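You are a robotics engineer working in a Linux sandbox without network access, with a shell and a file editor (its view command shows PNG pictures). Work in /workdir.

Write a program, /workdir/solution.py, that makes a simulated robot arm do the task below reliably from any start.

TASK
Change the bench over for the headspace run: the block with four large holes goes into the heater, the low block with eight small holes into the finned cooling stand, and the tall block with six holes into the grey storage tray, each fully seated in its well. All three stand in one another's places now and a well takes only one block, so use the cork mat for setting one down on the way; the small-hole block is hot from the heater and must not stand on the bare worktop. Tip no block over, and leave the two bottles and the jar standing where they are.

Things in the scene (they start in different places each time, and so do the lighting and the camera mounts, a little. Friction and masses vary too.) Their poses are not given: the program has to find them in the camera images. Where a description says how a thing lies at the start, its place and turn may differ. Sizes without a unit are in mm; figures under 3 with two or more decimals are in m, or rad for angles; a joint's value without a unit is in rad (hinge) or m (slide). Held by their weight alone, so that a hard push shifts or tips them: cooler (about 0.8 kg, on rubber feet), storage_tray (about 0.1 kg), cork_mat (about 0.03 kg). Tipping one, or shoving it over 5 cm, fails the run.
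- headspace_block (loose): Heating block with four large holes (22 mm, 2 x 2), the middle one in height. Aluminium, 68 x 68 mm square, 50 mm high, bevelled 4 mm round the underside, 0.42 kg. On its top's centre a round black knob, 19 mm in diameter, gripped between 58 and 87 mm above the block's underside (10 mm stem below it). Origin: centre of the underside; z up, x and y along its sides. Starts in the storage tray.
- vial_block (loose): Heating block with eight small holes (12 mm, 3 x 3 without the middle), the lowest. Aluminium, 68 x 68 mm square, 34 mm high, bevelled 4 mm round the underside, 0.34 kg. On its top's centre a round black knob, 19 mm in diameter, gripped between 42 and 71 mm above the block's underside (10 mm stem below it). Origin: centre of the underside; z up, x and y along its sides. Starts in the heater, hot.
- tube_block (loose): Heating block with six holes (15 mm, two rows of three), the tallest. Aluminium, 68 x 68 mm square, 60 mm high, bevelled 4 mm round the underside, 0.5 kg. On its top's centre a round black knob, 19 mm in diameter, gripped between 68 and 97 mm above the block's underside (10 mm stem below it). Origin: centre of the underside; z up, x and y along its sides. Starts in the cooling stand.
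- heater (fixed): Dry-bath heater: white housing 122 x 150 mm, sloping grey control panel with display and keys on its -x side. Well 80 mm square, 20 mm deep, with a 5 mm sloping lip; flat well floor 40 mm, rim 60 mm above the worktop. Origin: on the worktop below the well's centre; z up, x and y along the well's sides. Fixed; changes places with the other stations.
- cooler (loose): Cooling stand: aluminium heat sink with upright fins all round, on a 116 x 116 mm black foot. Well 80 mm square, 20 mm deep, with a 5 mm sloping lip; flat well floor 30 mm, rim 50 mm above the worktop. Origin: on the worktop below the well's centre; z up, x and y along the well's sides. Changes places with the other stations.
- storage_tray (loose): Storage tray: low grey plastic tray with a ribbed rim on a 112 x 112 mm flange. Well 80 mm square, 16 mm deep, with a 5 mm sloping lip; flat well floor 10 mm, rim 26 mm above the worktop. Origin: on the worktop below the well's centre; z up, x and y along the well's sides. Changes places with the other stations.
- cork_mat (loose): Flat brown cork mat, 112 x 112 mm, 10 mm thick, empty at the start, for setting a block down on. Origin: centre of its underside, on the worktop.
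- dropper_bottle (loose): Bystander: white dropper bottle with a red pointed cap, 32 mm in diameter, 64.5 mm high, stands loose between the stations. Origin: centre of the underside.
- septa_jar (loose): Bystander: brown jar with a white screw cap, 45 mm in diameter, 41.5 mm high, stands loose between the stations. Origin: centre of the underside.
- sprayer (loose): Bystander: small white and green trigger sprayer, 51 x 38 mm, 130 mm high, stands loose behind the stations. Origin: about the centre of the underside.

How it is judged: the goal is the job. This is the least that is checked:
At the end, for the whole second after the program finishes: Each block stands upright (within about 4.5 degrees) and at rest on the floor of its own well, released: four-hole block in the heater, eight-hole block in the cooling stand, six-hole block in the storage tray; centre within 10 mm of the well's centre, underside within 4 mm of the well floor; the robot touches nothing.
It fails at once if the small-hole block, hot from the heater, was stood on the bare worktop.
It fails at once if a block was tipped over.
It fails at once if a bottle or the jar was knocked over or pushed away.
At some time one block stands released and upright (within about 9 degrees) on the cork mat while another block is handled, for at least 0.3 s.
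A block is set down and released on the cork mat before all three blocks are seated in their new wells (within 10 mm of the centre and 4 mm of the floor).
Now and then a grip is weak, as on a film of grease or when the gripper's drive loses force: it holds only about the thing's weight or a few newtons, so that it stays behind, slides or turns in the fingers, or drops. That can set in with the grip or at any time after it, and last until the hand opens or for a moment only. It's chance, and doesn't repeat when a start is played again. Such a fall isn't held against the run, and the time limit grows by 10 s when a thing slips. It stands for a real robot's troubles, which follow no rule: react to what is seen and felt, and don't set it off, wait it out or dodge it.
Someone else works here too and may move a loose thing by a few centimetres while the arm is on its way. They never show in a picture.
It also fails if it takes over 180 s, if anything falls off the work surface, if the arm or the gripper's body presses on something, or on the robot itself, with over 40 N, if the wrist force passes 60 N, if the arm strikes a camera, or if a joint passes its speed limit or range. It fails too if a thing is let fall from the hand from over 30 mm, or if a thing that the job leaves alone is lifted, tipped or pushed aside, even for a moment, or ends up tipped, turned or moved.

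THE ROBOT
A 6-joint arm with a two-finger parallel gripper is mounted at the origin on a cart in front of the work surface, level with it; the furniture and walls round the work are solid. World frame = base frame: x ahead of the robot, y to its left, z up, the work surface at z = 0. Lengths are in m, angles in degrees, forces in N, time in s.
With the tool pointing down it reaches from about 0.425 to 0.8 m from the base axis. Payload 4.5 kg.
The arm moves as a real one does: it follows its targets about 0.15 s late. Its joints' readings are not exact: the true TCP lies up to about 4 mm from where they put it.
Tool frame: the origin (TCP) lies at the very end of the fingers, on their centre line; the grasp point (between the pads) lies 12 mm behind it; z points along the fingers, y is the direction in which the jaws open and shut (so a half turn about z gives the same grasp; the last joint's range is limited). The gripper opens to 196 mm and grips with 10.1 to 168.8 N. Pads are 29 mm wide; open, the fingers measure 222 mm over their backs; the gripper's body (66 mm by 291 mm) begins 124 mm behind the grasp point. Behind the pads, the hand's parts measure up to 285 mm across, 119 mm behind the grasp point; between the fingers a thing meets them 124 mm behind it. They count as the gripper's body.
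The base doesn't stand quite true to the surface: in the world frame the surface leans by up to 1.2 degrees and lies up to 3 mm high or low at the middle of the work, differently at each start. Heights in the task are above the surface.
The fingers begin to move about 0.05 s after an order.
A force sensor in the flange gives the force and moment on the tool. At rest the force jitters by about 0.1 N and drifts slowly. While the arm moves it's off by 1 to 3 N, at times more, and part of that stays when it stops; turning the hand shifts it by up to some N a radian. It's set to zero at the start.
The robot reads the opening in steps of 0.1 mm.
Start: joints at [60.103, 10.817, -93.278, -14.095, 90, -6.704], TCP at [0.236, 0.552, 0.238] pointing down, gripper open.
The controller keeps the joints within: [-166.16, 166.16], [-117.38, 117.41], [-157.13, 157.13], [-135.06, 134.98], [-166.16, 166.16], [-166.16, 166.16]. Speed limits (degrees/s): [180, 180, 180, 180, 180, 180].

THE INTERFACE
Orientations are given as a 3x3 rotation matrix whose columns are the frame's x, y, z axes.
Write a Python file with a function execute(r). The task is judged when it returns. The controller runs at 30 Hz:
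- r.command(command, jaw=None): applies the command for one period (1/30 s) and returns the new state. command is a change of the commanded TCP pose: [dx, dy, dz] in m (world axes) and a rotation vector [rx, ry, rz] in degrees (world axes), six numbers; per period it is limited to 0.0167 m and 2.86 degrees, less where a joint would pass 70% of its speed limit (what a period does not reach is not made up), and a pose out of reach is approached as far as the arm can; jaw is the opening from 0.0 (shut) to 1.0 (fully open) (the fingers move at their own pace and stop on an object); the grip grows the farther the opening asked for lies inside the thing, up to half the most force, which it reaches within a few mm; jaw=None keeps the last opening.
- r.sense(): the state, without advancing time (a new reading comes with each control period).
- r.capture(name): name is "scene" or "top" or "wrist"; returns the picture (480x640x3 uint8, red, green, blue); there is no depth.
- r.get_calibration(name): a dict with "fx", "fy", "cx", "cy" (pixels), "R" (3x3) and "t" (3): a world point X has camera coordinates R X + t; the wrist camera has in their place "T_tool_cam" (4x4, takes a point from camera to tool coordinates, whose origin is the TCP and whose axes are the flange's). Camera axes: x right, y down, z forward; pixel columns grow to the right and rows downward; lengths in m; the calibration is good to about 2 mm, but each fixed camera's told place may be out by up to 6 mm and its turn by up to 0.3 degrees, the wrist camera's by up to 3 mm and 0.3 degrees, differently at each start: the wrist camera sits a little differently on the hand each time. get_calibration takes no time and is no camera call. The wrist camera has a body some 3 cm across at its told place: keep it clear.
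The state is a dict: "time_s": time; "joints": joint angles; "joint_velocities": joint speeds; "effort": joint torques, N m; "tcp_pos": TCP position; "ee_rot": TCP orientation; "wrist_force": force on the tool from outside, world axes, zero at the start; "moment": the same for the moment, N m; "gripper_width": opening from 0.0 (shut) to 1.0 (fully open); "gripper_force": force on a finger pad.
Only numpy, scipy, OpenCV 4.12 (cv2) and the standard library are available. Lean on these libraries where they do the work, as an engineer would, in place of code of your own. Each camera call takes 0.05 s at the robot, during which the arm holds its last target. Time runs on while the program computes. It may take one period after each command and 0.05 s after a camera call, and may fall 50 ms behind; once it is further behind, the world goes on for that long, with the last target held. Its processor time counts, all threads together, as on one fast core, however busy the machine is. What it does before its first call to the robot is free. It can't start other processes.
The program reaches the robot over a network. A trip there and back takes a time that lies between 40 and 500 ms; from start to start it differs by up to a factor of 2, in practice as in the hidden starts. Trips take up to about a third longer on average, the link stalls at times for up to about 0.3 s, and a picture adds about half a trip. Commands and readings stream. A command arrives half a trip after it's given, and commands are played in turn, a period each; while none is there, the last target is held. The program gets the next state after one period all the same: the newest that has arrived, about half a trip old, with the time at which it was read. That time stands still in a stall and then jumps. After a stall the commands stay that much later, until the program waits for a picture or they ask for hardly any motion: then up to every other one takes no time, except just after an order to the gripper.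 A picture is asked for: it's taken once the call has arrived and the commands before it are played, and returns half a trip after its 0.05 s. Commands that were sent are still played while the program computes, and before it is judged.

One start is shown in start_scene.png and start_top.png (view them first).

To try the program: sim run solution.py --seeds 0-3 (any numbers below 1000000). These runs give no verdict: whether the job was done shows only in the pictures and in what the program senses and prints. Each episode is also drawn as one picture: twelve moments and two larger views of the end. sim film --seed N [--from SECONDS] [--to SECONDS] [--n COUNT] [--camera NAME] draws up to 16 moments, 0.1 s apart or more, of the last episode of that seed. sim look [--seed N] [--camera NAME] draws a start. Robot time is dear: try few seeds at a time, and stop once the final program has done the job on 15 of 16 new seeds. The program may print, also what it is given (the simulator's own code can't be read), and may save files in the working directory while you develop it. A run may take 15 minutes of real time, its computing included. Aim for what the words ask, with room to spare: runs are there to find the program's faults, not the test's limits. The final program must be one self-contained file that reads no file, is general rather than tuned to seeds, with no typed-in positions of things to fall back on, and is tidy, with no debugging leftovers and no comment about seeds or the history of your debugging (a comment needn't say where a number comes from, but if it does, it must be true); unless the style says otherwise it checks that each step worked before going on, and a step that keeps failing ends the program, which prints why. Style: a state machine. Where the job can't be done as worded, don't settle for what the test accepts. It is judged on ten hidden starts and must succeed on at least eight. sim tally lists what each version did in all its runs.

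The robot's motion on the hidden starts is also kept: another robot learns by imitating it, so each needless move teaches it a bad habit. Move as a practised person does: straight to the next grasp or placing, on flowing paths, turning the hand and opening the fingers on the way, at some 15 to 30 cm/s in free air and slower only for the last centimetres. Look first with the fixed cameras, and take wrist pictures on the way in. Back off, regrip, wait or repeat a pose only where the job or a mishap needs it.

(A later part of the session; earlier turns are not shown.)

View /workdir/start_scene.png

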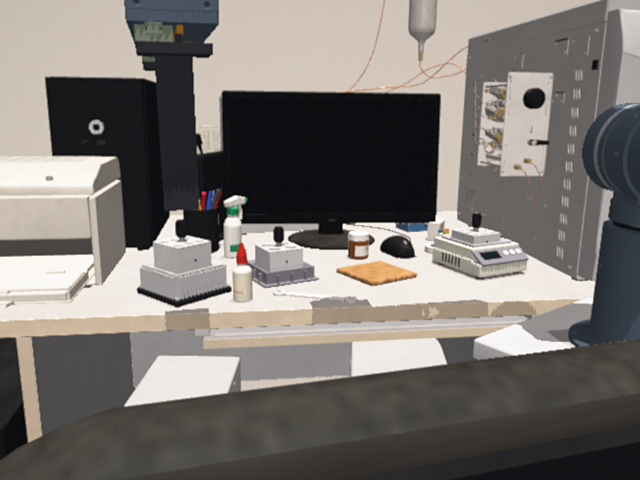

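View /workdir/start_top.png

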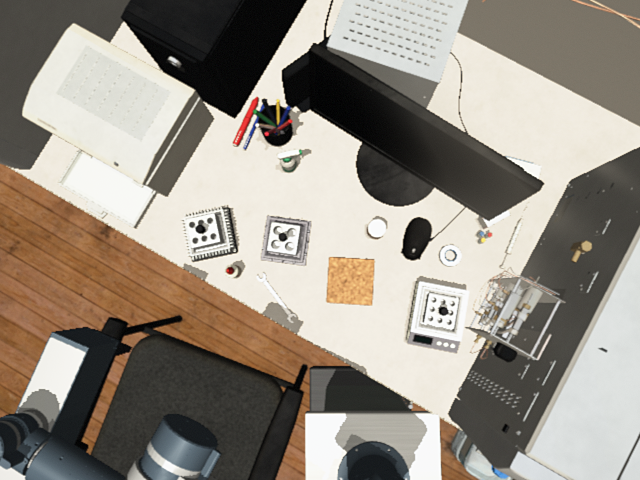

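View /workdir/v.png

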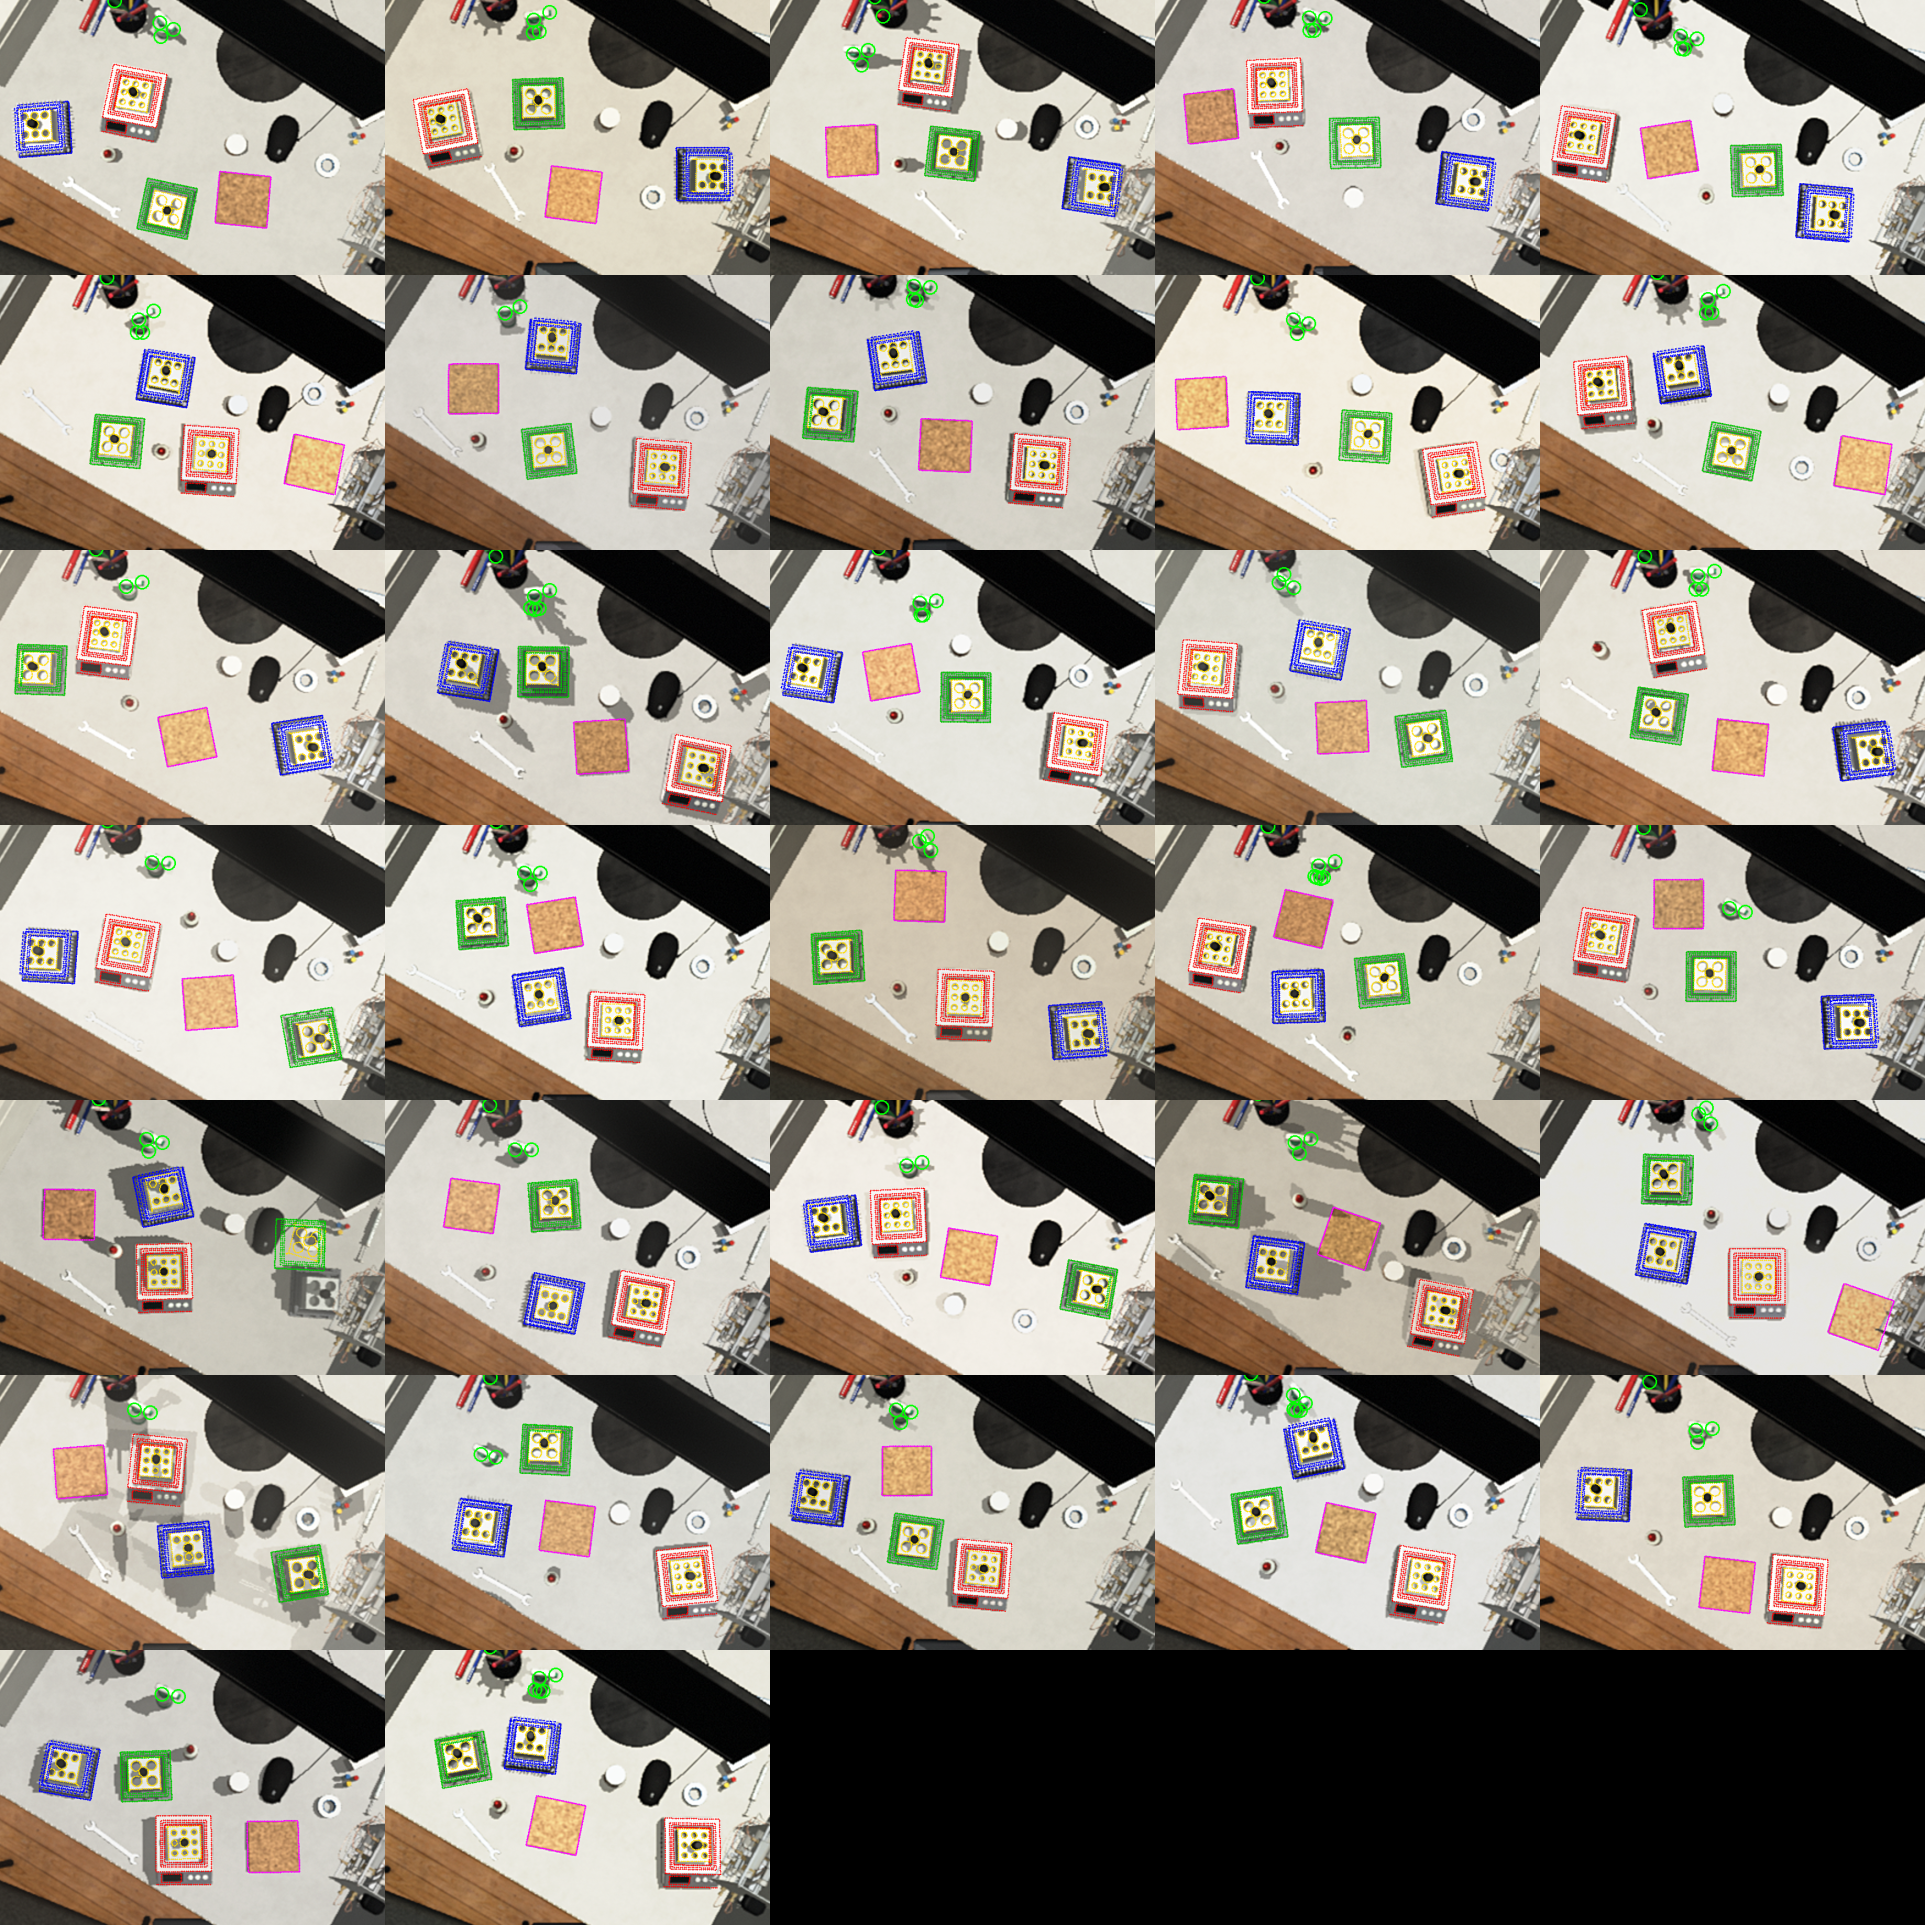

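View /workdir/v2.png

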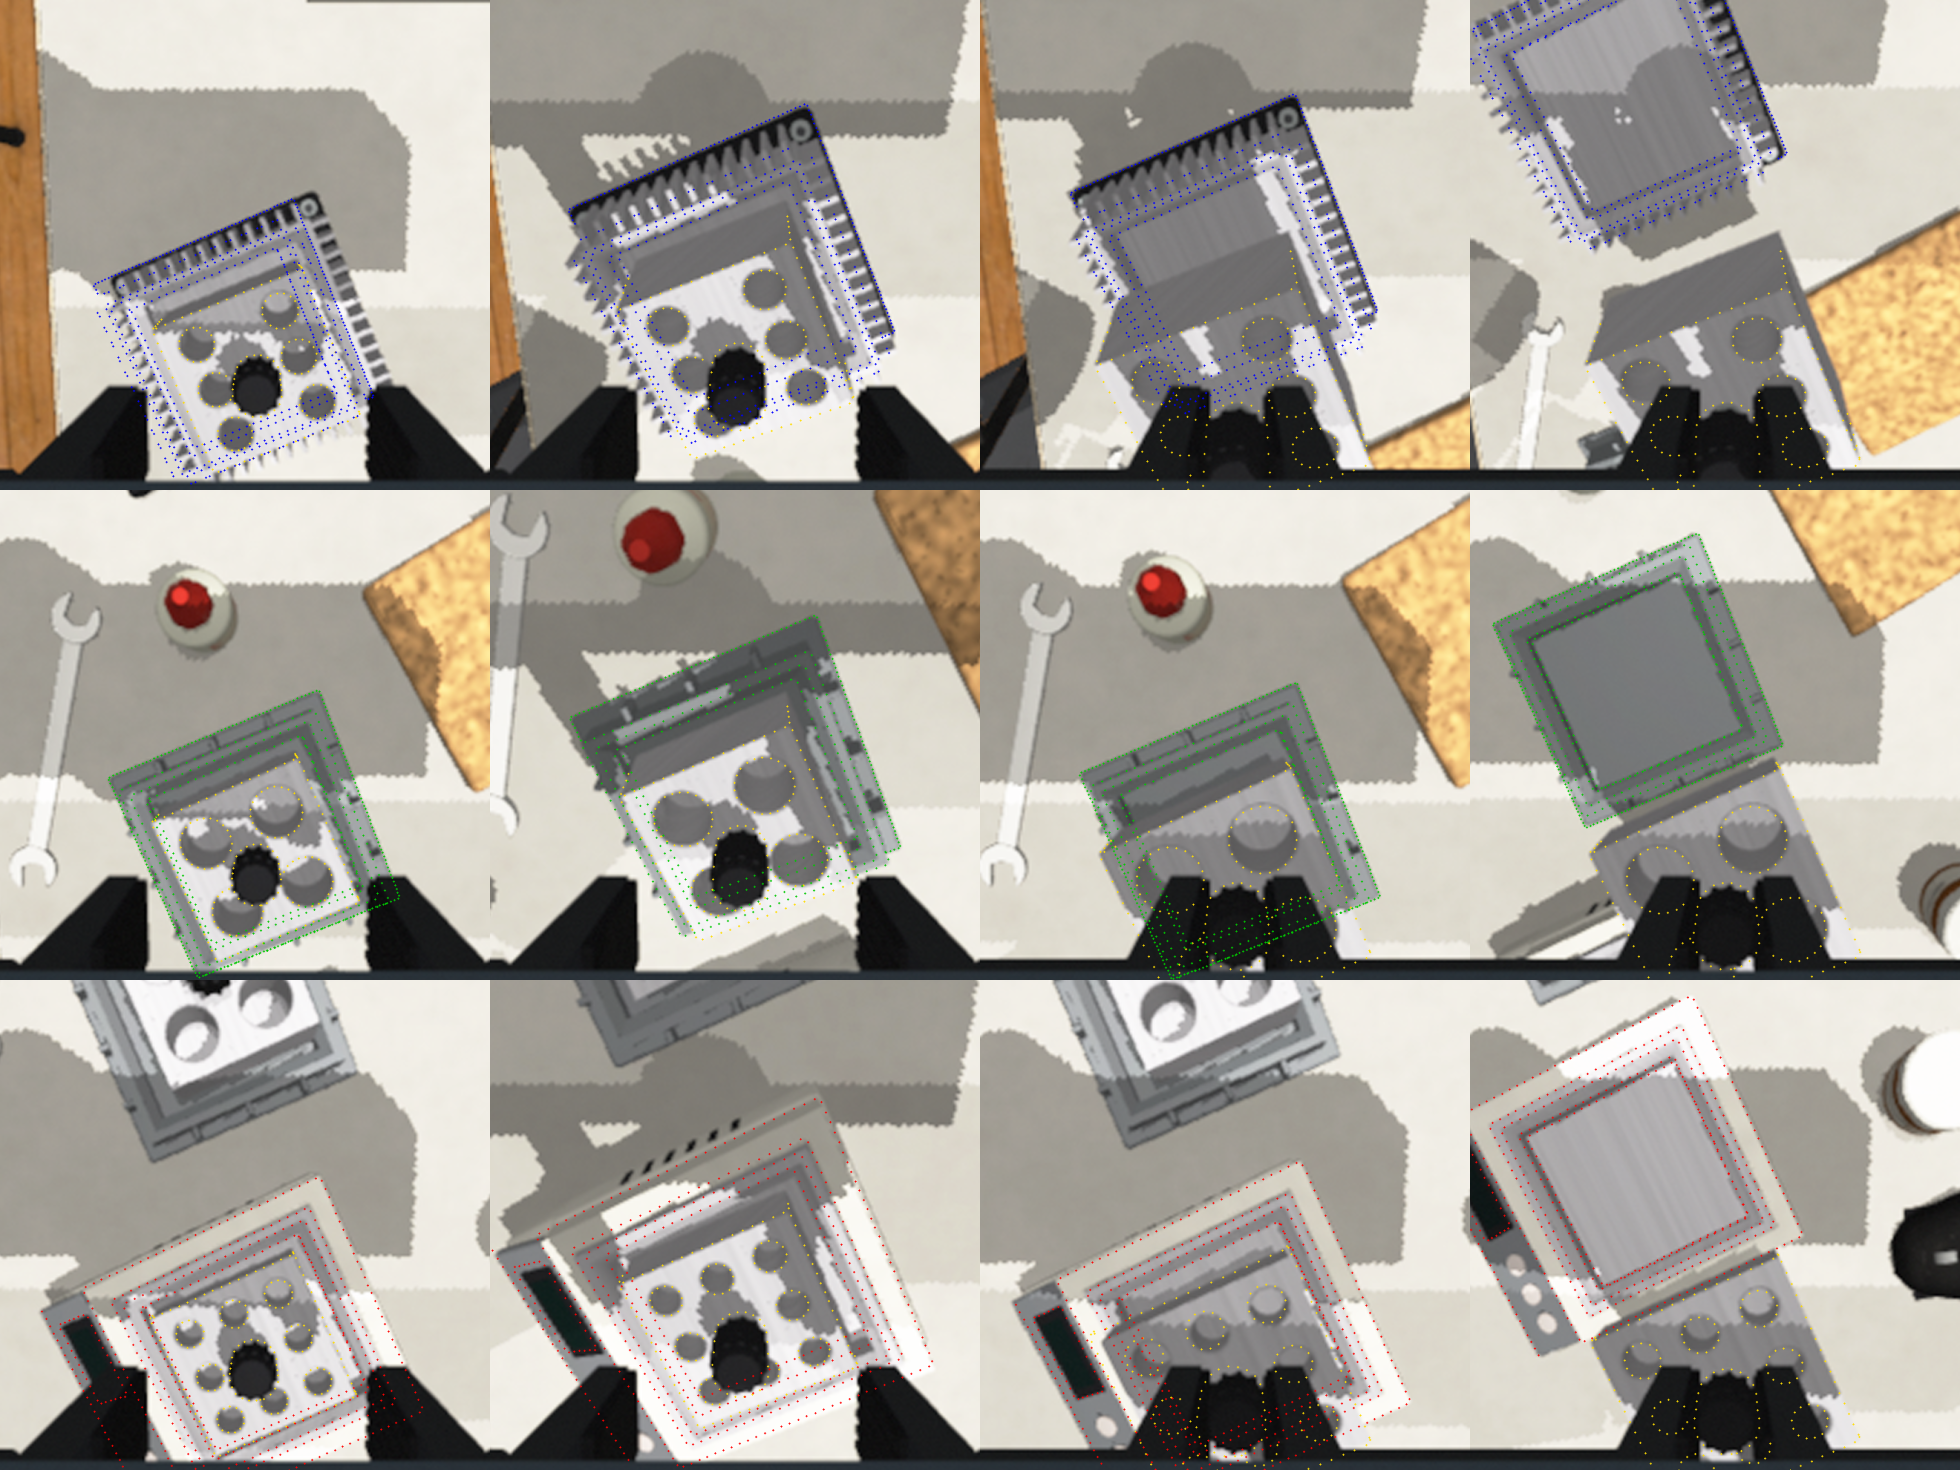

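```bash
cd /workdir; cat > p2.py <<'E'

# ---------------------------------------------------------------- the arm
# The hand frame sits at the grasp point, z towards the wrist and x towards the wrist camera.
# Its yaw is called the heading and its pitch, about the jaws' axis, the lean.

HAND_TO_TOOL = frame([0, 0, -0.012, 0, 0, 180])
JAW_SPAN, JAW_OPEN, JAW_FIRM = 0.196, 0.050, 0.010
JAW_GRIP = 0.0178       # moderate: a knob slides in the pads before the wrist is overloaded
FREE_SPEED, NEAR_SPEED, WELL_SPEED, TOUCH_SPEED = 0.27, 0.16, 0.06, 0.005
TURN_SPEED = 55.0


class Arm:
    """Smooth motion, the jaws and the cameras."""

    BLEND = np.hanning(15)[1:-1] / np.hanning(15).sum()

    def __init__(self, robot):
        self.robot = robot
        self.state = robot.sense()
        self.target = pose_of(self.hand)
        self.jaw = JAW_SPAN
        self.camera_shift = 0.0     # correction of the wrist camera's place along the jaws' axis

    @property
    def hand(self):
        tool = np.eye(4)
        tool[:3, :3], tool[:3, 3] = self.state["ee_rot"], self.state["tcp_pos"]
        return tool @ np.linalg.inv(HAND_TO_TOOL)

    @property
    def opening(self):
        return self.state["gripper_width"] * JAW_SPAN

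    def step(self, pose):
        old, new = frame([self.target, pose]) @ HAND_TO_TOOL
        turn = Rotation.from_matrix(new[:3, :3] @ old[:3, :3].T).as_rotvec(degrees=True)
        self.state = self.robot.command(np.r_[new[:3, 3] - old[:3, 3], turn], self.jaw / JAW_SPAN)
        self.target = pose

    def hold(self, seconds, until=lambda: False):
        for _ in range(round(seconds * RATE)):
            self.step(self.target)
            if until():
                return True
        return False

    def follow(self, legs, until=lambda: False, brake=True):
        """Run through (pose, speed) legs with rounded corners; True if `until` cut it short."""
        poses = np.array([self.target] + [pose for pose, _ in legs])
        moves = np.diff(poses, axis=0)
        durations = np.maximum(np.linalg.norm(moves[:, :3], axis=1) / [v for _, v in legs],
                               np.linalg.norm(moves[:, 3:], axis=1) / TURN_SPEED)
        ticks = np.r_[0, np.cumsum(durations * RATE + 1e-6)]
        lags = np.arange(len(self.BLEND))
        tick, end, stopped = 0, ticks[-1], False
        while tick < end + lags[-1]:
            tick += 1
            when = np.minimum(tick - lags, end)
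            self.step(np.array([np.interp(when, ticks, axis) @ self.BLEND for axis in poses.T]))
            if not stopped and until():
                if not brake:
                    return True
                end, stopped = min(tick, end), True
        return stopped

    def top_view(self):
        image, calibration = self.robot.capture("top"), self.robot.get_calibration("top")
        T = np.eye(4)
        T[:3, :3], T[:3, 3] = calibration["R"], calibration["t"]
        return View(image, calibration, T)

    def wrist_view(self):
        self.hold(0.13)     # the arm trails its target
        image, calibration = self.robot.capture("wrist"), self.robot.get_calibration("wrist")
        self.state = self.robot.sense()
        hand = self.hand
        if np.linalg.norm(hand[:3, 3] - self.target[:3]) > 0.002:   # a stale reading, or sag
            self.hold(0.3)
            hand = self.hand
        mount = frame([0, self.camera_shift, 0, 0, 0, 0]) @ HAND_TO_TOOL @ calibration["T_tool_cam"]
        view = View(image, calibration, np.linalg.inv(hand @ mount))
        y = self.opening / 2
        finger = np.vstack([corners((-0.015, y, -0.012), (0.015, y + 0.013, -0.012)),
                            corners((-0.015, y, 0.119), (0.015, y + 0.021, 0.119))])
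        body = corners((-0.1, -0.15, 0.121), (0.033, 0.15, 0.121))
        view.hide(apply(hand, part) for part in (finger, finger * [1, -1, 1], body))
        return view


# ---------------------------------------------------------------- keeping clear

# Keep-out boxes round the fixed furniture, in the desk's axes (away, left, up).
DESK_AXES = frame([0, 0, 0, -30, 0, 0])[:3, :3]
FURNITURE = np.array([
    [(0.20, -0.60, 0.000), (0.90, -0.075, 0.50)],   # chromatograph
    [(0.37, -0.08, 0.170), (0.54, 0.035, 0.38)],    # its valve frame
    [(0.67, 0.05, 0.000), (0.80, 0.310, 0.35)],     # monitor, right half
    [(0.69, 0.31, 0.000), (0.80, 0.580, 0.35)],     # monitor, left half
    [(0.57, 0.57, 0.000), (0.70, 0.680, 0.16)],     # pen cup
    [(0.59, 0.72, 0.000), (1.00, 1.000, 0.40)],     # computer
    [(0.33, 0.77, 0.000), (0.59, 1.200, 0.20)],     # printer
])
HAND_POINTS = np.array(
    [*itertools.product((-0.015, 0.015), (-0.045, 0.045), (0.06,)),
     *itertools.product((-0.036, 0.036), np.linspace(-0.146, 0.146, 5), (0.12, 0.25)),
     (0.085, 0, 0.233)])
SQUARE_HEADING = 60.0   # gripper body parallel to the chromatograph, camera away from it
LEAST_BASE_TURN = -23.0  # further right, the forearm nears the chromatograph


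def strain(poses):
    """How far hand poses intrude on the margins to furniture (mm) and joint limits (degrees)."""
    T = frame(poses)
    R, position = T[:, :3, :3], T[:, :3, 3]
    points = (HAND_POINTS @ R.transpose(0, 2, 1) + position[:, None]) @ DESK_AXES
    points = np.ascontiguousarray(points.T, np.float32)
    gap = np.min([np.maximum(low - points, points - high).max(0).min(0)
                  for low, high in FURNITURE.astype(np.float32)[..., None, None]], 0)

    shoulder, upper, fore, link, offset, tool = 0.2644, 0.3739, 0.3106, 0.2245, 0.0701, 0.3056
    axis = R[:, :, 2]
    wrist = position + tool * axis
    radius = np.sqrt(wrist[:, 0] ** 2 + wrist[:, 1] ** 2 - offset ** 2)
    base = np.arctan2(wrist[:, 1], wrist[:, 0]) - np.arctan2(offset, radius)
    dip = np.arctan2(axis[:, 0] * np.cos(base) + axis[:, 1] * np.sin(base), axis[:, 2])
    stretch = np.hypot(radius - link * np.cos(dip), wrist[:, 2] + link * np.sin(dip) - shoulder)
    base = np.degrees(base)
    excess = [(0.025 - gap) / MM, 8 * (LEAST_BASE_TURN - base), 8 * (abs(poses[:, 3] - base) - 150),
              4 * (stretch - 0.96 * (upper + fore)) / MM, 4 * (0.175 - stretch) / MM]
    return np.maximum(excess, 0).sum(0)


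def plan_grip(source, destination, turns):
    """Heading and lean at the grasp, and the turn on the way, that keep the hand clear."""
    options = np.array(list(itertools.product(SQUARE_HEADING + np.arange(-60, 71, 10),
                                              (0, 7, 14, 20, 25), turns)))
    heading, lean, turn = options.T
    cost = 0.05 * abs(heading + turn / 2 - SQUARE_HEADING) + 0.4 * lean + 0.12 * abs(turn)
    for share, lift in ((0, 0), (0.05, 0.06), (0.35, 0.07), (0.65, 0.07), (0.95, 0.06), (1, 0)):
        point = source + share * (destination - source) + lift * UP
        cost += strain(np.c_[np.tile(point, (len(options), 1)),
                             heading + share * turn, lean, 0 * lean])
    return options[np.argmin(cost)]


def route(start, end, hang, girth, tall):
    """Legs of a low arch from start to end for a load that hangs `hang` below the grasp point.

    It clears bottles and empty stations everywhere, and the (point, radius, height) in `tall`.
    """
    length = apart(start, end)
    if length < 0.04:
        return [(end, NEAR_SPEED)]
    share = np.linspace(0, 1, int(length / 0.018) + 1)
    poses = start + np.outer(share, end - start)
    clear = np.full(len(share), 0.092)
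    for point, radius, height in tall:
        near = apart(poses, point) < radius + girth
        clear[near] = np.maximum(clear[near], height + 0.025)
    poses[1:-1, 2] = np.maximum(poses[:, 2], clear + hang)[1:-1]
    poses[:, 2] += 0.16 * length * share * (1 - share)
    taut = np.sort(ConvexHull(np.c_[share, poses[:, 2]]).vertices)
    return [(pose, FREE_SPEED) for pose in poses[taut[1:]]]


def backed_off(pose, height):
    """The hand pose drawn back along the fingers until it is `height` higher."""
    axis = frame(pose)[:3, 2]
    return pose + np.r_[axis * height / axis[2], 0, 0, 0]


def knob_point(block, pose):
    return apply(frame(pose), (HEIGHT[block] + KNOB_GRIP) * UP)


# ---------------------------------------------------------------- the job

class ChangeOver:
    """The state machine. Each state is a method that returns the next state, or None."""

    FOUND = 0.36        # least score of a wrist fit that is believed
    TRIES = 4           # setbacks of one kind allowed in one move
    ABOVE_RIM = 0.012

    def __init__(self, robot):
        self.arm = Arm(robot)
        self.home = self.arm.target
        self.pose = {}          # latest pose of each block and place
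        self.levelled = set()   # places whose height has been measured from close by
        self.sprayer = []
        self.moves = []         # (block, source, destination) still to do
        self.setbacks = []
        self.grip = None        # heading, lean and turn of this move
        self.held = None        # frame of the held block in the hand
        self.exit = []          # legs that take the fingers clear before the next journey
        self.astray = False     # the block has slipped and may lie anywhere, at any angle
        self.last_held_at = None

    def run(self):
        state = self.survey
        while state:
            state = state()

    # ------------------------------------------------------------ states

    def survey(self):
        top = self.arm.top_view()
        self.pose = {**find_stations(top), "mat": find_mat(top)}
        self.sprayer = find_sprayer(top)
        self.moves = min(map(self.moves_parking, START), key=self.travel)
        return self.approach

    def approach(self):
        self.choose_grip()
        hover = backed_off(self.grasp_pose(), 0.056)
        if self.astray:
            hover[2] = max(hover[2], 0.19)
        self.arm.jaw = JAW_OPEN
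        self.go_empty(hover)
        return self.sight_block

    def sight_block(self):
        block, source, destination = self.moves[0]
        view, expected = self.arm.wrist_view(), self.pose[block]
        fit = self.find_block(view)
        if fit.score < self.FOUND:
            return self.setback("it is not in the wrist picture", self.search)
        self.pose[block] = fit.pose
        view.hide(SHAPE[block].solids(fit.pose))
        if self.astray:
            if self.is_seated(view, destination):
                return self.next_move
            self.choose_grip()
        if apart(fit.pose, expected) > 0.025:
            return self.setback("it has moved", self.approach)
        if not self.astray and source != "mat":
            self.note_station(view, source, fit.pose)
        return self.grasp

    def grasp(self):
        arm, grasp = self.arm, self.grasp_pose()
        arm.follow([(backed_off(grasp, 0.038), NEAR_SPEED), (grasp, 0.1)])
        arm.jaw = JAW_GRIP
        closed = arm.hold(1.5, until=lambda: arm.state["gripper_force"] > 8
                          or arm.opening < KNOB_WIDTH)
        if not closed or arm.opening > KNOB_WIDTH + 0.008:
            self.let_go()
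            self.astray = True
            return self.setback("the fingers did not close on its knob", self.approach)
        self.held = np.linalg.inv(arm.hand) @ frame(self.pose[self.block])
        self.held[1, 3] = 0     # the jaws centre the knob
        self.last_held_at = arm.hand
        return self.carry

    def carry(self):
        block, source, destination = self.moves[0]
        out = raised(self.arm.target, RIM[source] - FLOOR[source] + 0.022)
        legs = route(out, self.place_hover(), HEIGHT[block] + KNOB_GRIP, 0.05, self.tall_things())
        if self.arm.follow([(out, NEAR_SPEED)] + legs, until=self.watch_grip):
            return self.slipped
        return self.sight_place

    def sight_place(self):
        block, _, destination = self.moves[0]
        view = self.arm.wrist_view()
        if not self.check_held(view):
            return self.slipped
        expected = self.pose[destination].copy()
        levelled = destination in self.levelled
        if not levelled:
            expected[2] = self.worktop_height(expected)
        fit = view.locate(destination, expected, 0.054, 15, 0.0002 if levelled else 0.002, tries=5)
        if fit.score < self.FOUND:
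            self.arm.follow([(self.wide_hover(), NEAR_SPEED)])
            return self.setback(f"the {destination} is not in the wrist picture", self.sight_place)
        self.pose[destination] = fit.pose
        if apart(self.place_hover(), self.arm.target) > 0.025 and apart(fit.pose, expected) > 0.025:
            self.arm.follow([(self.place_hover(), NEAR_SPEED)])
            return self.setback(f"the {destination} has moved", self.sight_place)
        return self.lower

    def lower(self):
        arm, destination = self.arm, self.moves[0][2]
        seat, loaded = self.seat_pose(), arm.state["wrist_force"][2]

        def gap():
            return arm.hand[2, 3] - seat[2]

        def touched():
            return arm.state["wrist_force"][2] - loaded > (3 if gap() < 0.007 else 10)

        stopped = arm.follow(
            [(raised(seat, RIM[destination] - FLOOR[destination] + self.ABOVE_RIM), NEAR_SPEED),
             (raised(seat, 0.002), WELL_SPEED), (raised(seat, -0.012), TOUCH_SPEED)],
            until=lambda: self.watch_grip() or touched(), brake=False)
        if self.watch_grip():
            return self.slipped
        if not stopped:
            return self.setback("it found no floor", self.lift_again)
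        return self.release if gap() < 0.007 else self.check_early_touch

    def check_early_touch(self):
        """The block either hangs lower in the fingers than it did, or has met the rim."""
        destination = self.moves[0][2]
        self.arm.follow([(pose_of(self.arm.hand), NEAR_SPEED)])
        if not self.check_held(self.arm.wrist_view()):
            return self.slipped
        if (self.arm.hand @ self.held)[2, 3] - self.floor_height(destination) < 0.006:
            return self.release
        return self.setback("it stopped short of the floor", self.lift_again)

    def lift_again(self):
        legs = [(raised(self.arm.target, 0.025), NEAR_SPEED), (self.place_hover(), NEAR_SPEED)]
        return self.slipped if self.arm.follow(legs, until=self.watch_grip) else self.sight_place

    def release(self):
        self.pose[self.block] = pose_of(self.arm.hand @ self.held) * [1, 1, 1, 1, 0, 0]
        self.let_go()
        self.astray = False
        return self.next_move if len(self.moves) > 1 else self.inspect

    def inspect(self):
        """Draw back from the last block and see that it sits in its well."""
        block, _, destination = self.moves[0]
        self.arm.follow([(backed_off(self.arm.target, 0.07), NEAR_SPEED)])
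        self.exit = []
        view = self.arm.wrist_view()
        fit = self.find_block(view)
        if fit.score >= self.FOUND:
            self.pose[block] = fit.pose
            view.hide(SHAPE[block].solids(fit.pose))
            if self.is_seated(view, destination):
                return self.next_move
        self.astray = True
        return self.setback("it is not seated", self.approach)

    def next_move(self):
        block, _, destination = self.moves.pop(0)
        print(f"{block} block set down: {destination}")
        self.setbacks, self.astray = [], False
        return self.approach if self.moves else None

    def slipped(self):
        self.pose[self.block] = pose_of(self.last_held_at @ self.held) * [1, 1, 0, 1, 0, 0]
        self.astray = True
        self.let_go()
        return self.setback("it slipped from the fingers", self.approach)

    def search(self):
        """Leave the top camera's view and look for the knob that is unaccounted for."""
        self.go_empty(self.home)
        top, fits = self.arm.top_view(), []
        for knob in top.at_height(knob_pixels(top, 6), 0.09):
            if all(apart(knob, self.pose[other]) > 0.05 for other in START if other != self.block):
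                fits.append(top.locate(self.block, np.r_[knob[:2], 0.02, 0, 0, 0], 0.012, 90, 0.01))
        best = max(fits, key=lambda fit: fit.score, default=None)
        if best is None or best.score < 0.25:
            raise JobFailed(f"the {self.block} block is nowhere to be seen standing")
        self.pose[self.block], self.astray = best.pose, True
        return self.approach

    def setback(self, reason, state):
        self.setbacks.append(reason)
        if self.setbacks.count(reason) > self.TRIES:
            raise JobFailed(f"{self.block} block: {reason}, again and again")
        print(f"{self.block} block: {reason}")
        return state

    # ------------------------------------------------------------ planning

    @property
    def block(self):
        return self.moves[0][0]

    @staticmethod
    def moves_parking(first):
        """The four moves that do the job when `first` waits on the mat."""
        wants = {station: block for block, station in GOAL.items()}
        second = wants[START[first]]
        third = wants[START[second]]
        return [(first, START[first], "mat"), (second, START[second], GOAL[second]),
                (third, START[third], GOAL[third]), (first, "mat", GOAL[first])]

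    def travel(self, moves):
        stops = np.array([self.home] + [self.pose[place] for move in moves for place in move[1:]])
        return apart(stops[1:], stops[:-1]).sum()

    def choose_grip(self):
        block, _, destination = self.moves[0]
        place = raised(self.pose[destination], FLOOR[destination])
        if destination == "mat":
            turns = (0, -20, 20, -45, 45)
        else:
            turns = wrap(place[3] - self.pose[block][3], 90) + np.array([0, -90, 90])
        self.grip = plan_grip(knob_point(block, self.pose[block]), knob_point(block, place), turns)

    def grasp_pose(self):
        heading, lean, _ = self.grip
        pose = self.pose[self.block]
        return pose_of(frame(pose) @ frame([0, 0, HEIGHT[self.block] + KNOB_GRIP,
                                            heading - pose[3], lean, 0]))

    def seat_pose(self):
        """The hand pose that stands the held block on the middle of its destination."""
        destination = self.moves[0][2]
        heading, _, turn = self.grip
        place = raised(self.pose[destination], FLOOR[destination])
        unhold = np.linalg.inv(self.held)
        extra = heading + turn - pose_of(frame(place) @ unhold)[3]
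        place[3] += extra if destination == "mat" else 90 * round(extra / 90)
        return pose_of(frame(place) @ unhold)

    def place_hover(self):
        destination = self.moves[0][2]
        entry = RIM[destination] + self.ABOVE_RIM
        return backed_off(raised(self.seat_pose(), entry - FLOOR[destination]),
                          max(0.038, 0.075 - entry))

    def wide_hover(self):
        """A higher place to look from, where the held block hides less."""
        hover = self.place_hover()
        aside = np.r_[-0.04 * frame(hover)[:2, 0], 0.06, 0, 0, 0]
        options = np.array([hover + aside, backed_off(hover, 0.06)])
        return options[np.argmin(strain(options))]

    def tall_things(self):
        others = [(self.pose[name], 0.06, self.pose[name][2] + HEIGHT[name] + KNOB_TOP)
                  for name in START if name != self.block]
        sprayer = [(point, 0.05, 0.135) for point in self.sprayer]
        return others + (sprayer or [(self.home, np.inf, 0.135)])

    def go_empty(self, end):
        start = self.exit[-1][0] if self.exit else self.arm.target
        tall = [(point, radius, height - 0.012 * (apart(point, start) < 0.03))
                for point, radius, height in self.tall_things()]
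        self.arm.follow(self.exit + route(start, end, 0.016, 0.03, tall))
        self.exit = []

    def let_go(self):
        """Open the jaws while taking back the press left over from touching down."""
        arm = self.arm
        arm.jaw = JAW_OPEN
        press = np.clip(arm.hand[2, 3] - arm.target[2], 0, 0.006)
        for _ in range(4):
            arm.step(raised(arm.target, press / 4))
        self.exit = [(backed_off(arm.target, 0.04), NEAR_SPEED)]

    # ------------------------------------------------------------ checks

    def floor_height(self, place):
        return self.pose[place][2] + FLOOR[place]

    def worktop_height(self, point):
        """Height of the slightly leaning worktop, from the places measured so far."""
        middle = np.mean([self.pose[place][:2] for place in FLOOR], 0)
        known = np.array([self.pose[place] for place in sorted(self.levelled)]).reshape(-1, 6)
        A = np.c_[np.ones(len(known)), known[:, :2] - middle]
        plane = np.linalg.solve(A.T @ A + np.diag([0.4, 0.02, 0.02]), A.T @ known[:, 2])
        return np.r_[1, point[:2] - middle] @ plane

    def find_block(self, view):
        """Look where the block should stand; failing that, at every height, turn and tilt."""
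        block, guess = self.block, self.pose[self.block]
        if not self.astray:
            fit = view.locate(block, guess, 0.054, 10, 0.01, tries=4)
            if fit.score > 0.48:
                return fit
        level = view.locate(block, guess * [1, 1, 0, 1, 0, 0], 0.075, 90 if block == "tube" else 45,
                            0.03, lifts=(0, 0.015, 0.03, 0.045, 0.06), tries=8)
        return view.allow_tilt(block, level)

    def note_station(self, view, station, block_pose):
        """Record the station under a block, while little of it is hidden."""
        guess = np.r_[block_pose[:2], block_pose[2] - FLOOR[station], block_pose[3], 0, 0]
        guess[3] = self.pose[station][3] + wrap(guess[3] - self.pose[station][3], 90)
        fit = view.locate(station, guess, 0.003, 5, 0.0002, tries=1)
        self.pose[station] = fit.pose if fit.score >= self.FOUND else guess
        self.levelled.add(station)

    def is_seated(self, view, place):
        pose = self.pose[self.block]
        if apart(pose, self.pose[place]) > 0.05:
            return False
        fit = view.locate(place, self.pose[place], 0.012, 5, 0.0002)
        if fit.score >= self.FOUND:
            self.pose[place] = fit.pose
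        return (apart(pose, self.pose[place]) < (0.02 if place == "mat" else 0.012)
                and abs(pose[2] - self.floor_height(place)) < 0.007 and tilt(pose) < 4)

    def watch_grip(self):
        """Tighten a grip that has gone slack; True once the fingers are empty."""
        arm = self.arm
        if arm.opening < JAW_GRIP + 0.00015 and arm.state["gripper_force"] < 0.5:
            return True
        if arm.opening < KNOB_WIDTH - 0.004:
            return True
        self.last_held_at = arm.hand
        return False

    def check_held(self, view):
        """Measure how the block sits in the fingers; False if it is no longer there."""
        if self.watch_grip():
            return False
        block, hand = self.block, self.arm.hand
        expected = pose_of(hand @ self.held)
        fit = view.locate(block, expected, 0.006, 5, 0.0003)
        slid = view.locate(block, expected, 0.009, 45, 0.01, lifts=np.arange(-6, 2) * 0.004)
        if max(fit.score, slid.score) < 0.45:
            slid = view.allow_tilt(block, slid)
        if slid.score > max(fit.score + 0.04, self.FOUND):
            fit = slid
        if fit.score >= self.FOUND:
            self.held = np.linalg.inv(hand) @ frame(fit.pose)
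        view.hide(SHAPE[block].solids(pose_of(hand @ self.held)))
        return True


def execute(r):
    try:
        ChangeOver(r).run()
    except JobFailed as failure:
        print(f"Stopped: {failure}")
    else:
        print("All three blocks are seated in their new wells.")
E
python3 - <<'E'
s=open('p1.py').read()
s=s.replace('''

def in_work_area''','''
    def allow_tilt(self, block, level):
        """A tilted fit of a block if that is clearly better than the level fit, else that."""
        face = frame([0, 0, HEIGHT[block], 0, 0, 0])
        starts = [pose_of(frame(level.pose) @ face @ frame([0, 0, 0, 0, pitch, roll])
                          @ np.linalg.inv(face))
                  for pitch, roll in itertools.product((-20, -10, 0, 10, 20), repeat=2)
                  if abs(pitch) + abs(roll) <= 20]
        best = max((self._refine(block, pose, 0.03, True) for pose in starts),
                   key=lambda fit: fit.score)
        if tilt(best.pose) < 4:
            best = self._refine(block, best.pose * [1, 1, 1, 1, 0, 0], 0.03, False)
        return best if best.score > level.score + 0.03 else level


def in_work_area''')
s=s.replace("(21, 21)) - 0.3)","(21, 21)) - 0.2)").replace("likeness > 0.25","likeness > 0.1").replace("around[:5].mean(0)","around[:9].mean(0)")
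s=s.replace('''    for pixel in knob_pixels(top, 4):
        options.append({})
''','''    for pixel in knob_pixels(top, 12):
        option = {}
''').replace('''            options[-1][block] = top.locate(block, guess, 0.003, 10, 0.0002, tries=1), base
    if len(options) < len(START):
''','''            option[block] = top.locate(block, guess, 0.003, 10, 0.0002, tries=1), base
        if max(fit.score + base.score for fit, base in option.values()) > 0.85:
            options.append(option)
        if len(options) == len(START):
            break
    else:
''').replace("permutations(options, len(START))","permutations(options)")
open('p1.py','w').write(s)
E
cat > tail.py <<'E'

import pickle, time as _t
_ex=execute
def execute(r):
    np.set_printoptions(precision=1,suppress=True,linewidth=200)
    f=open('d/r_%d.pkl'%(abs(r.get_calibration('top')['t'][0])*1e6),'wb',buffering=0); print(f.name)
    S=np.array([1e3,1e3,1e3,1,1,1]); cur=['']
    def put(*a): f.write(pickle.dumps(a))
    st=Arm.step
    def step(a,p): st(a,p); put('step',cur[0],p,a.jaw,a.state)
    Arm.step=step
    lo=View.locate
    def loc(v,*a,**k):
        o=lo(v,*a,**k)
        if cur[0]!='survey':
            put('loc',cur[0],v.image,dict(fx=v.focal[0],fy=v.focal[1],cx=v.centre[0],cy=v.centre[1]),v.T,v.hidden,a,k,o.pose,o.score)
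            put('txt','     %s %s d%s %.2f'%(a[0],(o.pose*S)[:4],((o.pose-a[1])*S)[:4],o.score))
        return o
    View.locate=loc
    def run(j):
        s=j.survey
        while s:
            cur[0]=s.__name__; x=''
            if cur[0] in('release','check_early_touch'): x='gap %.1f'%((j.arm.hand[2,3]-j.seat_pose()[2])*1e3)
            if cur[0]=='grasp': x=j.grip
            if cur[0]=='lower': x='held %s'%(pose_of(j.held)*S)
            put('txt','%.1f %s %s w%.1f F%.0f'%(j.arm.state['time_s'],cur[0],x,j.arm.opening*1e3,j.arm.state['gripper_force']))
            s=s()
    ChangeOver.run=run
    _ex(r)
E
cat > show.py <<'E'
import pickle,sys
def load(s):
    f=open(f'd/r{s}.pkl','rb');o=[]
    try:
        while 1:o.append(pickle.load(f))
    except EOFError:return o
if __name__=='__main__':
  for s in sys.argv[1:]:
    print('==',s)
    for e in load(s):
        if e[0]=='txt' and not any(k in e[1] for k in('next_move','approach','survey')):print(e[1])
E
cat > go.sh <<'E'
cat p1.py p2.py > solution.py; cat solution.py tail.py $2 > dev.py
sim run dev.py --seeds $1 > out.txt; awk '/^seed/{s=$2+0} /d\/r_/{print "mv",$1,"d/r" s ".pkl"}' out.txt | sh; grep -v 'set down\|d/r_\|printed' out.txt
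E
OPENBLAS_NUM_THREADS=1 python3 t1.py | cut -c1-130; sh go.sh 1-2; python3 show.py 1 2
```

```text
0 0.47 [0.8  1.08 0.77] [0.76 0.84 1.16] [1.19 0.86 0.92] 0.67 [-13. -12. -10. -11.   4.   5.  -6.]
1 0.69 [0.82 1.24 0.91] [0.68 0.87 1.1 ] [1.23 0.87 0.94] 0.7 [ 0.  1. 10. 10. -3. -1. -8.]
2 0.95 [0.66 0.85 1.16] [0.78 1.27 0.9 ] [0.25 0.2  0.18] [1.28 0.92 0.84] 0.73 [ -8.  -8. -10. -10.  -9. -10.   2.]
3 0.91 [0.84 1.23 0.93] [0.7  0.78 1.07] [0.32 0.32 0.3 ] [1.18 0.88 1.03] 0.63 [  2.   1.   2.   2. -10.  -9.   6.]
4 0.59 [0.83 1.07 0.79] [0.64 0.66 0.98] [1.26 0.93 0.87] 0.67 [  1.  -0. -10. -10.  -7.  -7.   7.]
5 0.63 [0.28 0.27 0.28] [1.36 0.93 0.97] [0.84 0.92 1.18] [0.82 1.08 0.87] 0.58 [ -7.  -6.  -6.  -5. -12. -11. -14.]
6 0.47 [0.85 1.14 0.95] [1.08 0.86 0.94] [0.82 0.92 1.25] 0.66 [ 6.  8. -4. -3. -4. -4.  2.]
7 0.48 [0.86 1.2  0.9 ] [1.31 0.94 0.97] [0.8  0.9  1.16] 0.68 [-6. -5. -6. -6.  7.  8. -3.]
8 0.61 [0.81 1.12 0.85] [0.24 0.23 0.23] [1.28 0.87 0.98] [0.83 0.99 1.2 ] 0.67 [-7. -5.  6.  6. -4. -4.  2.]
9 0.47 [0.83 1.28 0.92] [1.07 0.86 0.87] [0.72 0.81 1.17] 0.68 [ -9. -10.   7.   6.  10.   9.  -9.]
10 0.47 [0.88 1.17 0.96] [0.67 0.85 1.1 ] [1.32 0.82 0.92] 0.69 [-3. -4. -9. -9.  7.  7. 10.]
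11 0.47 [0.78 1.26 0.89] [0.89 0.92 1.23] [1.38 0.93 0.87] 0.68 [ -1.   0. -12. -11.  -9.  -9.   4.]
12 0.47 [0.72 0.81 1.04] [0.74 1.09 0.82] [1.33 0.9  0.93] 0.7 [ 2.  1. -7. -8. -9. -7. 12.]
13 0.53 [0.93 1.27 0.94] [0.81 0.9  1.18] [1.08 0.88 0.84] 0.7 [  8.   6.  -7.  -6. -11. -11.   2.]
14 0.47 [0.77 1.19 0.85] [1.46 0.95 0.97] [0.67 0.82 1.1 ] 0.72 [-8. -9.  8.  8.  6.  6. -7.]
15 0.46 [0.88 1.13 0.94] [0.78 0.84 1.17] [1.26 0.81 0.8 ] 0.68 [  9.   8. -11. -10.  -3.  -4.   4.]
16 0.47 [0.72 1.14 0.86] [1.31 0.94 0.96] [0.81 0.98 1.2 ] 0.69 [ 4.  4. -2. -4.  9.  9.  9.]
17 0.46 [0.75 1.02 0.81] [0.83 0.9  1.2 ] [1.25 0.95 0.82] 0.64 [ 2.  3. -4. -3.  4.  3. -3.]
18 0.46 [0.75 1.16 0.87] [1.31 0.91 0.94] [0.82 0.93 1.1 ] 0.62 [  6.   5. -10. -10.   3.   1. -14.]
19 0.44 [0.76 0.83 1.16] [1.3  0.89 1.02] [0.83 1.24 0.91] 0.62 [ -3.  -1. -10. -10.  -0.   1.  -1.]
20 0.86 [0.74 0.92 1.15] [0.87 1.21 0.88] [0.28 0.28 0.3 ] [0.2  0.23 0.22] [0.29 0.27 0.28] [1.2  0.79 0.91] 0.69 [-5. -5.  0.  0
21 0.6 [0.83 1.19 0.85] [0.71 0.96 1.07] [0.3  0.26 0.25] [1.16 0.99 0.94] 0.65 [  4.   6.  -9.  -9. -10. -10.  -6.]
22 0.5 [0.86 1.19 0.93] [0.83 0.91 1.23] [1.3  0.89 0.84] 0.72 [-12. -11.   5.   4.   7.   8.  -9.]
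23 0.45 [0.7  1.25 0.8 ] [0.89 1.04 1.3 ] [1.32 0.91 0.89] 0.71 [ -3.  -4.  -8. -10.  -5.  -6. -17.]
24 0.61 [0.84 1.13 0.93] [0.79 0.94 1.17] [0.19 0.2  0.23] [1.3  0.91 0.82] 0.53 [ -1.  -2.  -1.  -0. -10. -10. -19.]
25 0.46 [0.86 1.3  0.96] [0.83 0.94 1.25] [1.34 0.81 0.82] 0.6 [ 9. 10. -3. -2.  8.  6.  6.]
26 0.45 [1.36 0.96 0.96] [0.86 1.08 0.96] [0.86 0.95 1.17] 0.66 [-2. -4.  5.  5. -8. -7. -8.]
27 0.45 [0.81 0.88 1.21] [0.79 1.13 0.81] [1.23 0.95 0.96] 0.71 [-6. -7. -5. -4. -7. -6.  2.]
28 0.46 [0.69 1.15 0.88] [1.29 0.91 0.9 ] [0.6  0.7  1.05] 0.7 [  7.   7. -11. -11.  12.  10. -13.]
29 0.47 [0.87 0.96 1.23] [0.86 1.1  0.87] [1.27 0.88 0.97] 0.68 [ 2.  3. -5. -5. -2. -2. -6.]
30 0.59 [0.82 1.25 0.91] [0.81 0.95 1.22] [0.35 0.29 0.27] [1.39 0.84 0.85] 0.63 [ 4.  3.  3.  1. -9. -9.  2.]
31 0.58 [0.86 1.16 0.84] [0.19 0.33 0.29] [0.81 0.95 1.16] [1.19 0.91 0.88] 0.71 [ 11.  11.  -1.  -1.  -7.  -9. -12.]
seed 1: ran (38.84 s, 3.87 s of it while the program computed)
  peaks (forces smoothed over 0.04 s; joint_speed as a share of its limit): {'wrist_N': 7.22, 'joint_speed': 0.28}
    headspace block: it slipped from the fingers
    headspace block: it slipped from the fingers
    headspace block: it slipped from the fingers
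    headspace block: it slipped from the fingers
    Stopped: headspace block: it slipped from the fingers, again and again
seed 2: ran (51.65 s, 4.93 s of it while the program computed)
  peaks (forces smoothed over 0.04 s; joint_speed as a share of its limit): {'wrist_N': 6.04, 'joint_speed': 0.45}
    vial block: it slipped from the fingers
    vial block: it has moved
    headspace block: it slipped from the fingers
    headspace block: it slipped from the fingers
    headspace block: it slipped from the fingers
    headspace block: it slipped from the fingers
    Stopped: headspace block: it slipped from the fingers, again and again
seed 1 drawn, picture: /workdir/pics/film_36_1.png
seed 2 drawn, picture: /workdir/pics/film_36_2.png
2 run
== 1
2.7 sight_block  w50.0 F0
     vial [578.5 341.9  42.1  10.3] d[ 3.3 -8.6  2.1  0.1] 0.51
     heater [577.  340.6   2.2  10.1] d[-1.6 -1.3  0.  -0.2] 0.64
3.4 grasp [60.  0.  0.] w50.0 F0
5.1 carry  w18.4 F0
7.0 sight_place  w17.9 F2
     vial [409.7  78.9  75.9  10.2] d[-1.5  0.8 -0.  -0. ] 0.51
     vial [409.7  78.9  75.7  10.3] d[-1.6  0.8 -0.2 -0. ] 0.51
     mat [412.9  67.    0.4  -8.5] d[  2.  -10.5  -0.2  -0.2] 0.61
7.7 lower held [ -0.7   1.7 -60.1 -49.8   0.1  -0.1] w17.9 F2
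9.0 release gap 3.8 w17.9 F3
10.6 sight_block  w50.0 F0
     headspace [615.4 140.7  12.9  -0. ] d[ 3.4 -8.7  2.9 -0.2] 0.52
     tray [615.6 141.4   3.    0.7] d[0.2 0.7 0.  0.7] 0.68
11.3 grasp [60.   0.   9.9] w50.0 F0
12.9 carry  w18.5 F1
14.1 slipped  w17.8 F0
15.4 sight_block  w50.0 F0
     headspace [611.5 140.6  14.3  -0.3] d[-1.7  0.3 14.3 -0.3] 0.59
16.0 grasp [50.   0.  10.3] w50.0 F0
18.6 carry  w18.4 F1
19.8 slipped  w17.8 F0
21.0 sight_block  w50.0 F0
     headspace [609.  142.4  14.6   0.5] d[-0.5  1.8 14.6  0.8] 0.59
21.7 grasp [60.   0.   9.5] w50.0 F0
24.2 carry  w18.6 F1
25.5 slipped  w17.8 F0
26.7 sight_block  w50.0 F0
     headspace [606.  143.6  14.    0.6] d[-1.2  1.2 14.   0. ] 0.60
27.4 grasp [60.   0.   9.5] w50.0 F0
30.1 carry  w18.7 F1
31.3 slipped  w17.8 F0
32.5 sight_block  w50.0 F0
     headspace [603.4 145.8  14.3   0.6] d[-0.9  2.  14.3 -0. ] 0.60
33.2 grasp [60.   0.   9.5] w50.0 F0
35.9 carry  w18.7 F1
37.1 slipped  w17.8 F0
== 2
3.7 sight_block  w50.0 F0
     vial [700.5 135.3  43.7  -9.9] d[-5.5 -4.6  3.7 -0.2] 0.64
     heater [699.4 136.2   3.5  -9.6] d[-1.1  0.9 -0.2  0.3] 0.61
4.4 grasp [10.  0.  0.] w50.0 F0
6.2 carry  w18.5 F0
7.8 sight_place  w17.9 F2
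8.5 slipped  w17.8 F0
10.2 sight_block  w50.0 F0
     vial [499.2 307.5  13.2 -14.6] d[-78.7  37.4  13.2  -4.7] 0.69
     mat [523.9 314.5  -0.2   1.7] d[-6.1 -7.4 -0.2  0.1] 0.70
12.6 sight_block  w50.0 F0
     vial [497.5 308.7  15.2 -15. ] d[-1.7  1.3 15.2 -0.4] 0.73
     mat [523.3 315.4  -0.4   1.2] d[-0.7  0.8 -0.1 -0.5] 0.71
13.4 grasp [60.  0.  0.] w50.0 F0
16.1 carry  w18.5 F0
16.8 sight_place  w17.9 F2
     vial [524.  314.8  74.7 -15.2] d[ 0.9 -0.5 -0.2 -0.2] 0.56
     vial [523.9 314.5  72.6 -15. ] d[ 0.8 -0.8 -2.3  0. ] 0.58
     mat [525.  315.   -0.6   1.3] d[ 1.8 -0.4 -2.8  0.1] 0.72
17.7 lower held [ -0.4  -1.  -59.9 -75.2   0.   -0.1] w17.9 F2
19.0 release gap 5.9 w17.9 F2
20.7 sight_block  w50.0 F0
     headspace [514.4  85.8   9.6  -8. ] d[-2.1 -6.5 -0.5 -0. ] 0.63
     tray [515.5  87.4  -0.3  -8. ] d[ 1.   1.6  0.2 -0. ] 0.67
21.5 grasp [110.    0.   -1.6] w50.0 F0
23.1 carry  w18.4 F1
24.5 slipped  w17.8 F0
25.8 sight_block  w50.0 F0
     headspace [513.8  87.9  10.9  -9.5] d[-0.3  1.9 10.9 -1.5] 0.74
26.7 grasp [110.    0.   -0.2] w50.0 F0
29.2 carry  w18.5 F0
30.5 slipped  w17.8 F0
31.9 sight_block  w50.0 F0
     headspace [513.1  89.2  11.2 -10.7] d[ 0.6  1.1 11.2 -1.2] 0.74
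32.8 grasp [10.   0.   1.1] w50.0 F0
36.7 carry  w18.4 F1
38.0 slipped  w17.8 F0
39.4 sight_block  w50.0 F0
     headspace [507.2  87.   12.6 -11.3] d[-4.2 -2.1 12.6 -0.6] 0.73
40.1 grasp [10.   0.   1.7] w50.0 F0
42.6 carry  w18.5 F1
43.8 slipped  w17.8 F0
45.1 sight_block  w50.0 F0
     headspace [505.3  85.4  12.7 -11.8] d[-0.6 -1.5 12.7 -0.6] 0.73
45.9 grasp [10.   0.   2.2] w50.0 F0
48.6 carry  w18.7 F1
49.9 slipped  w17.8 F0
```

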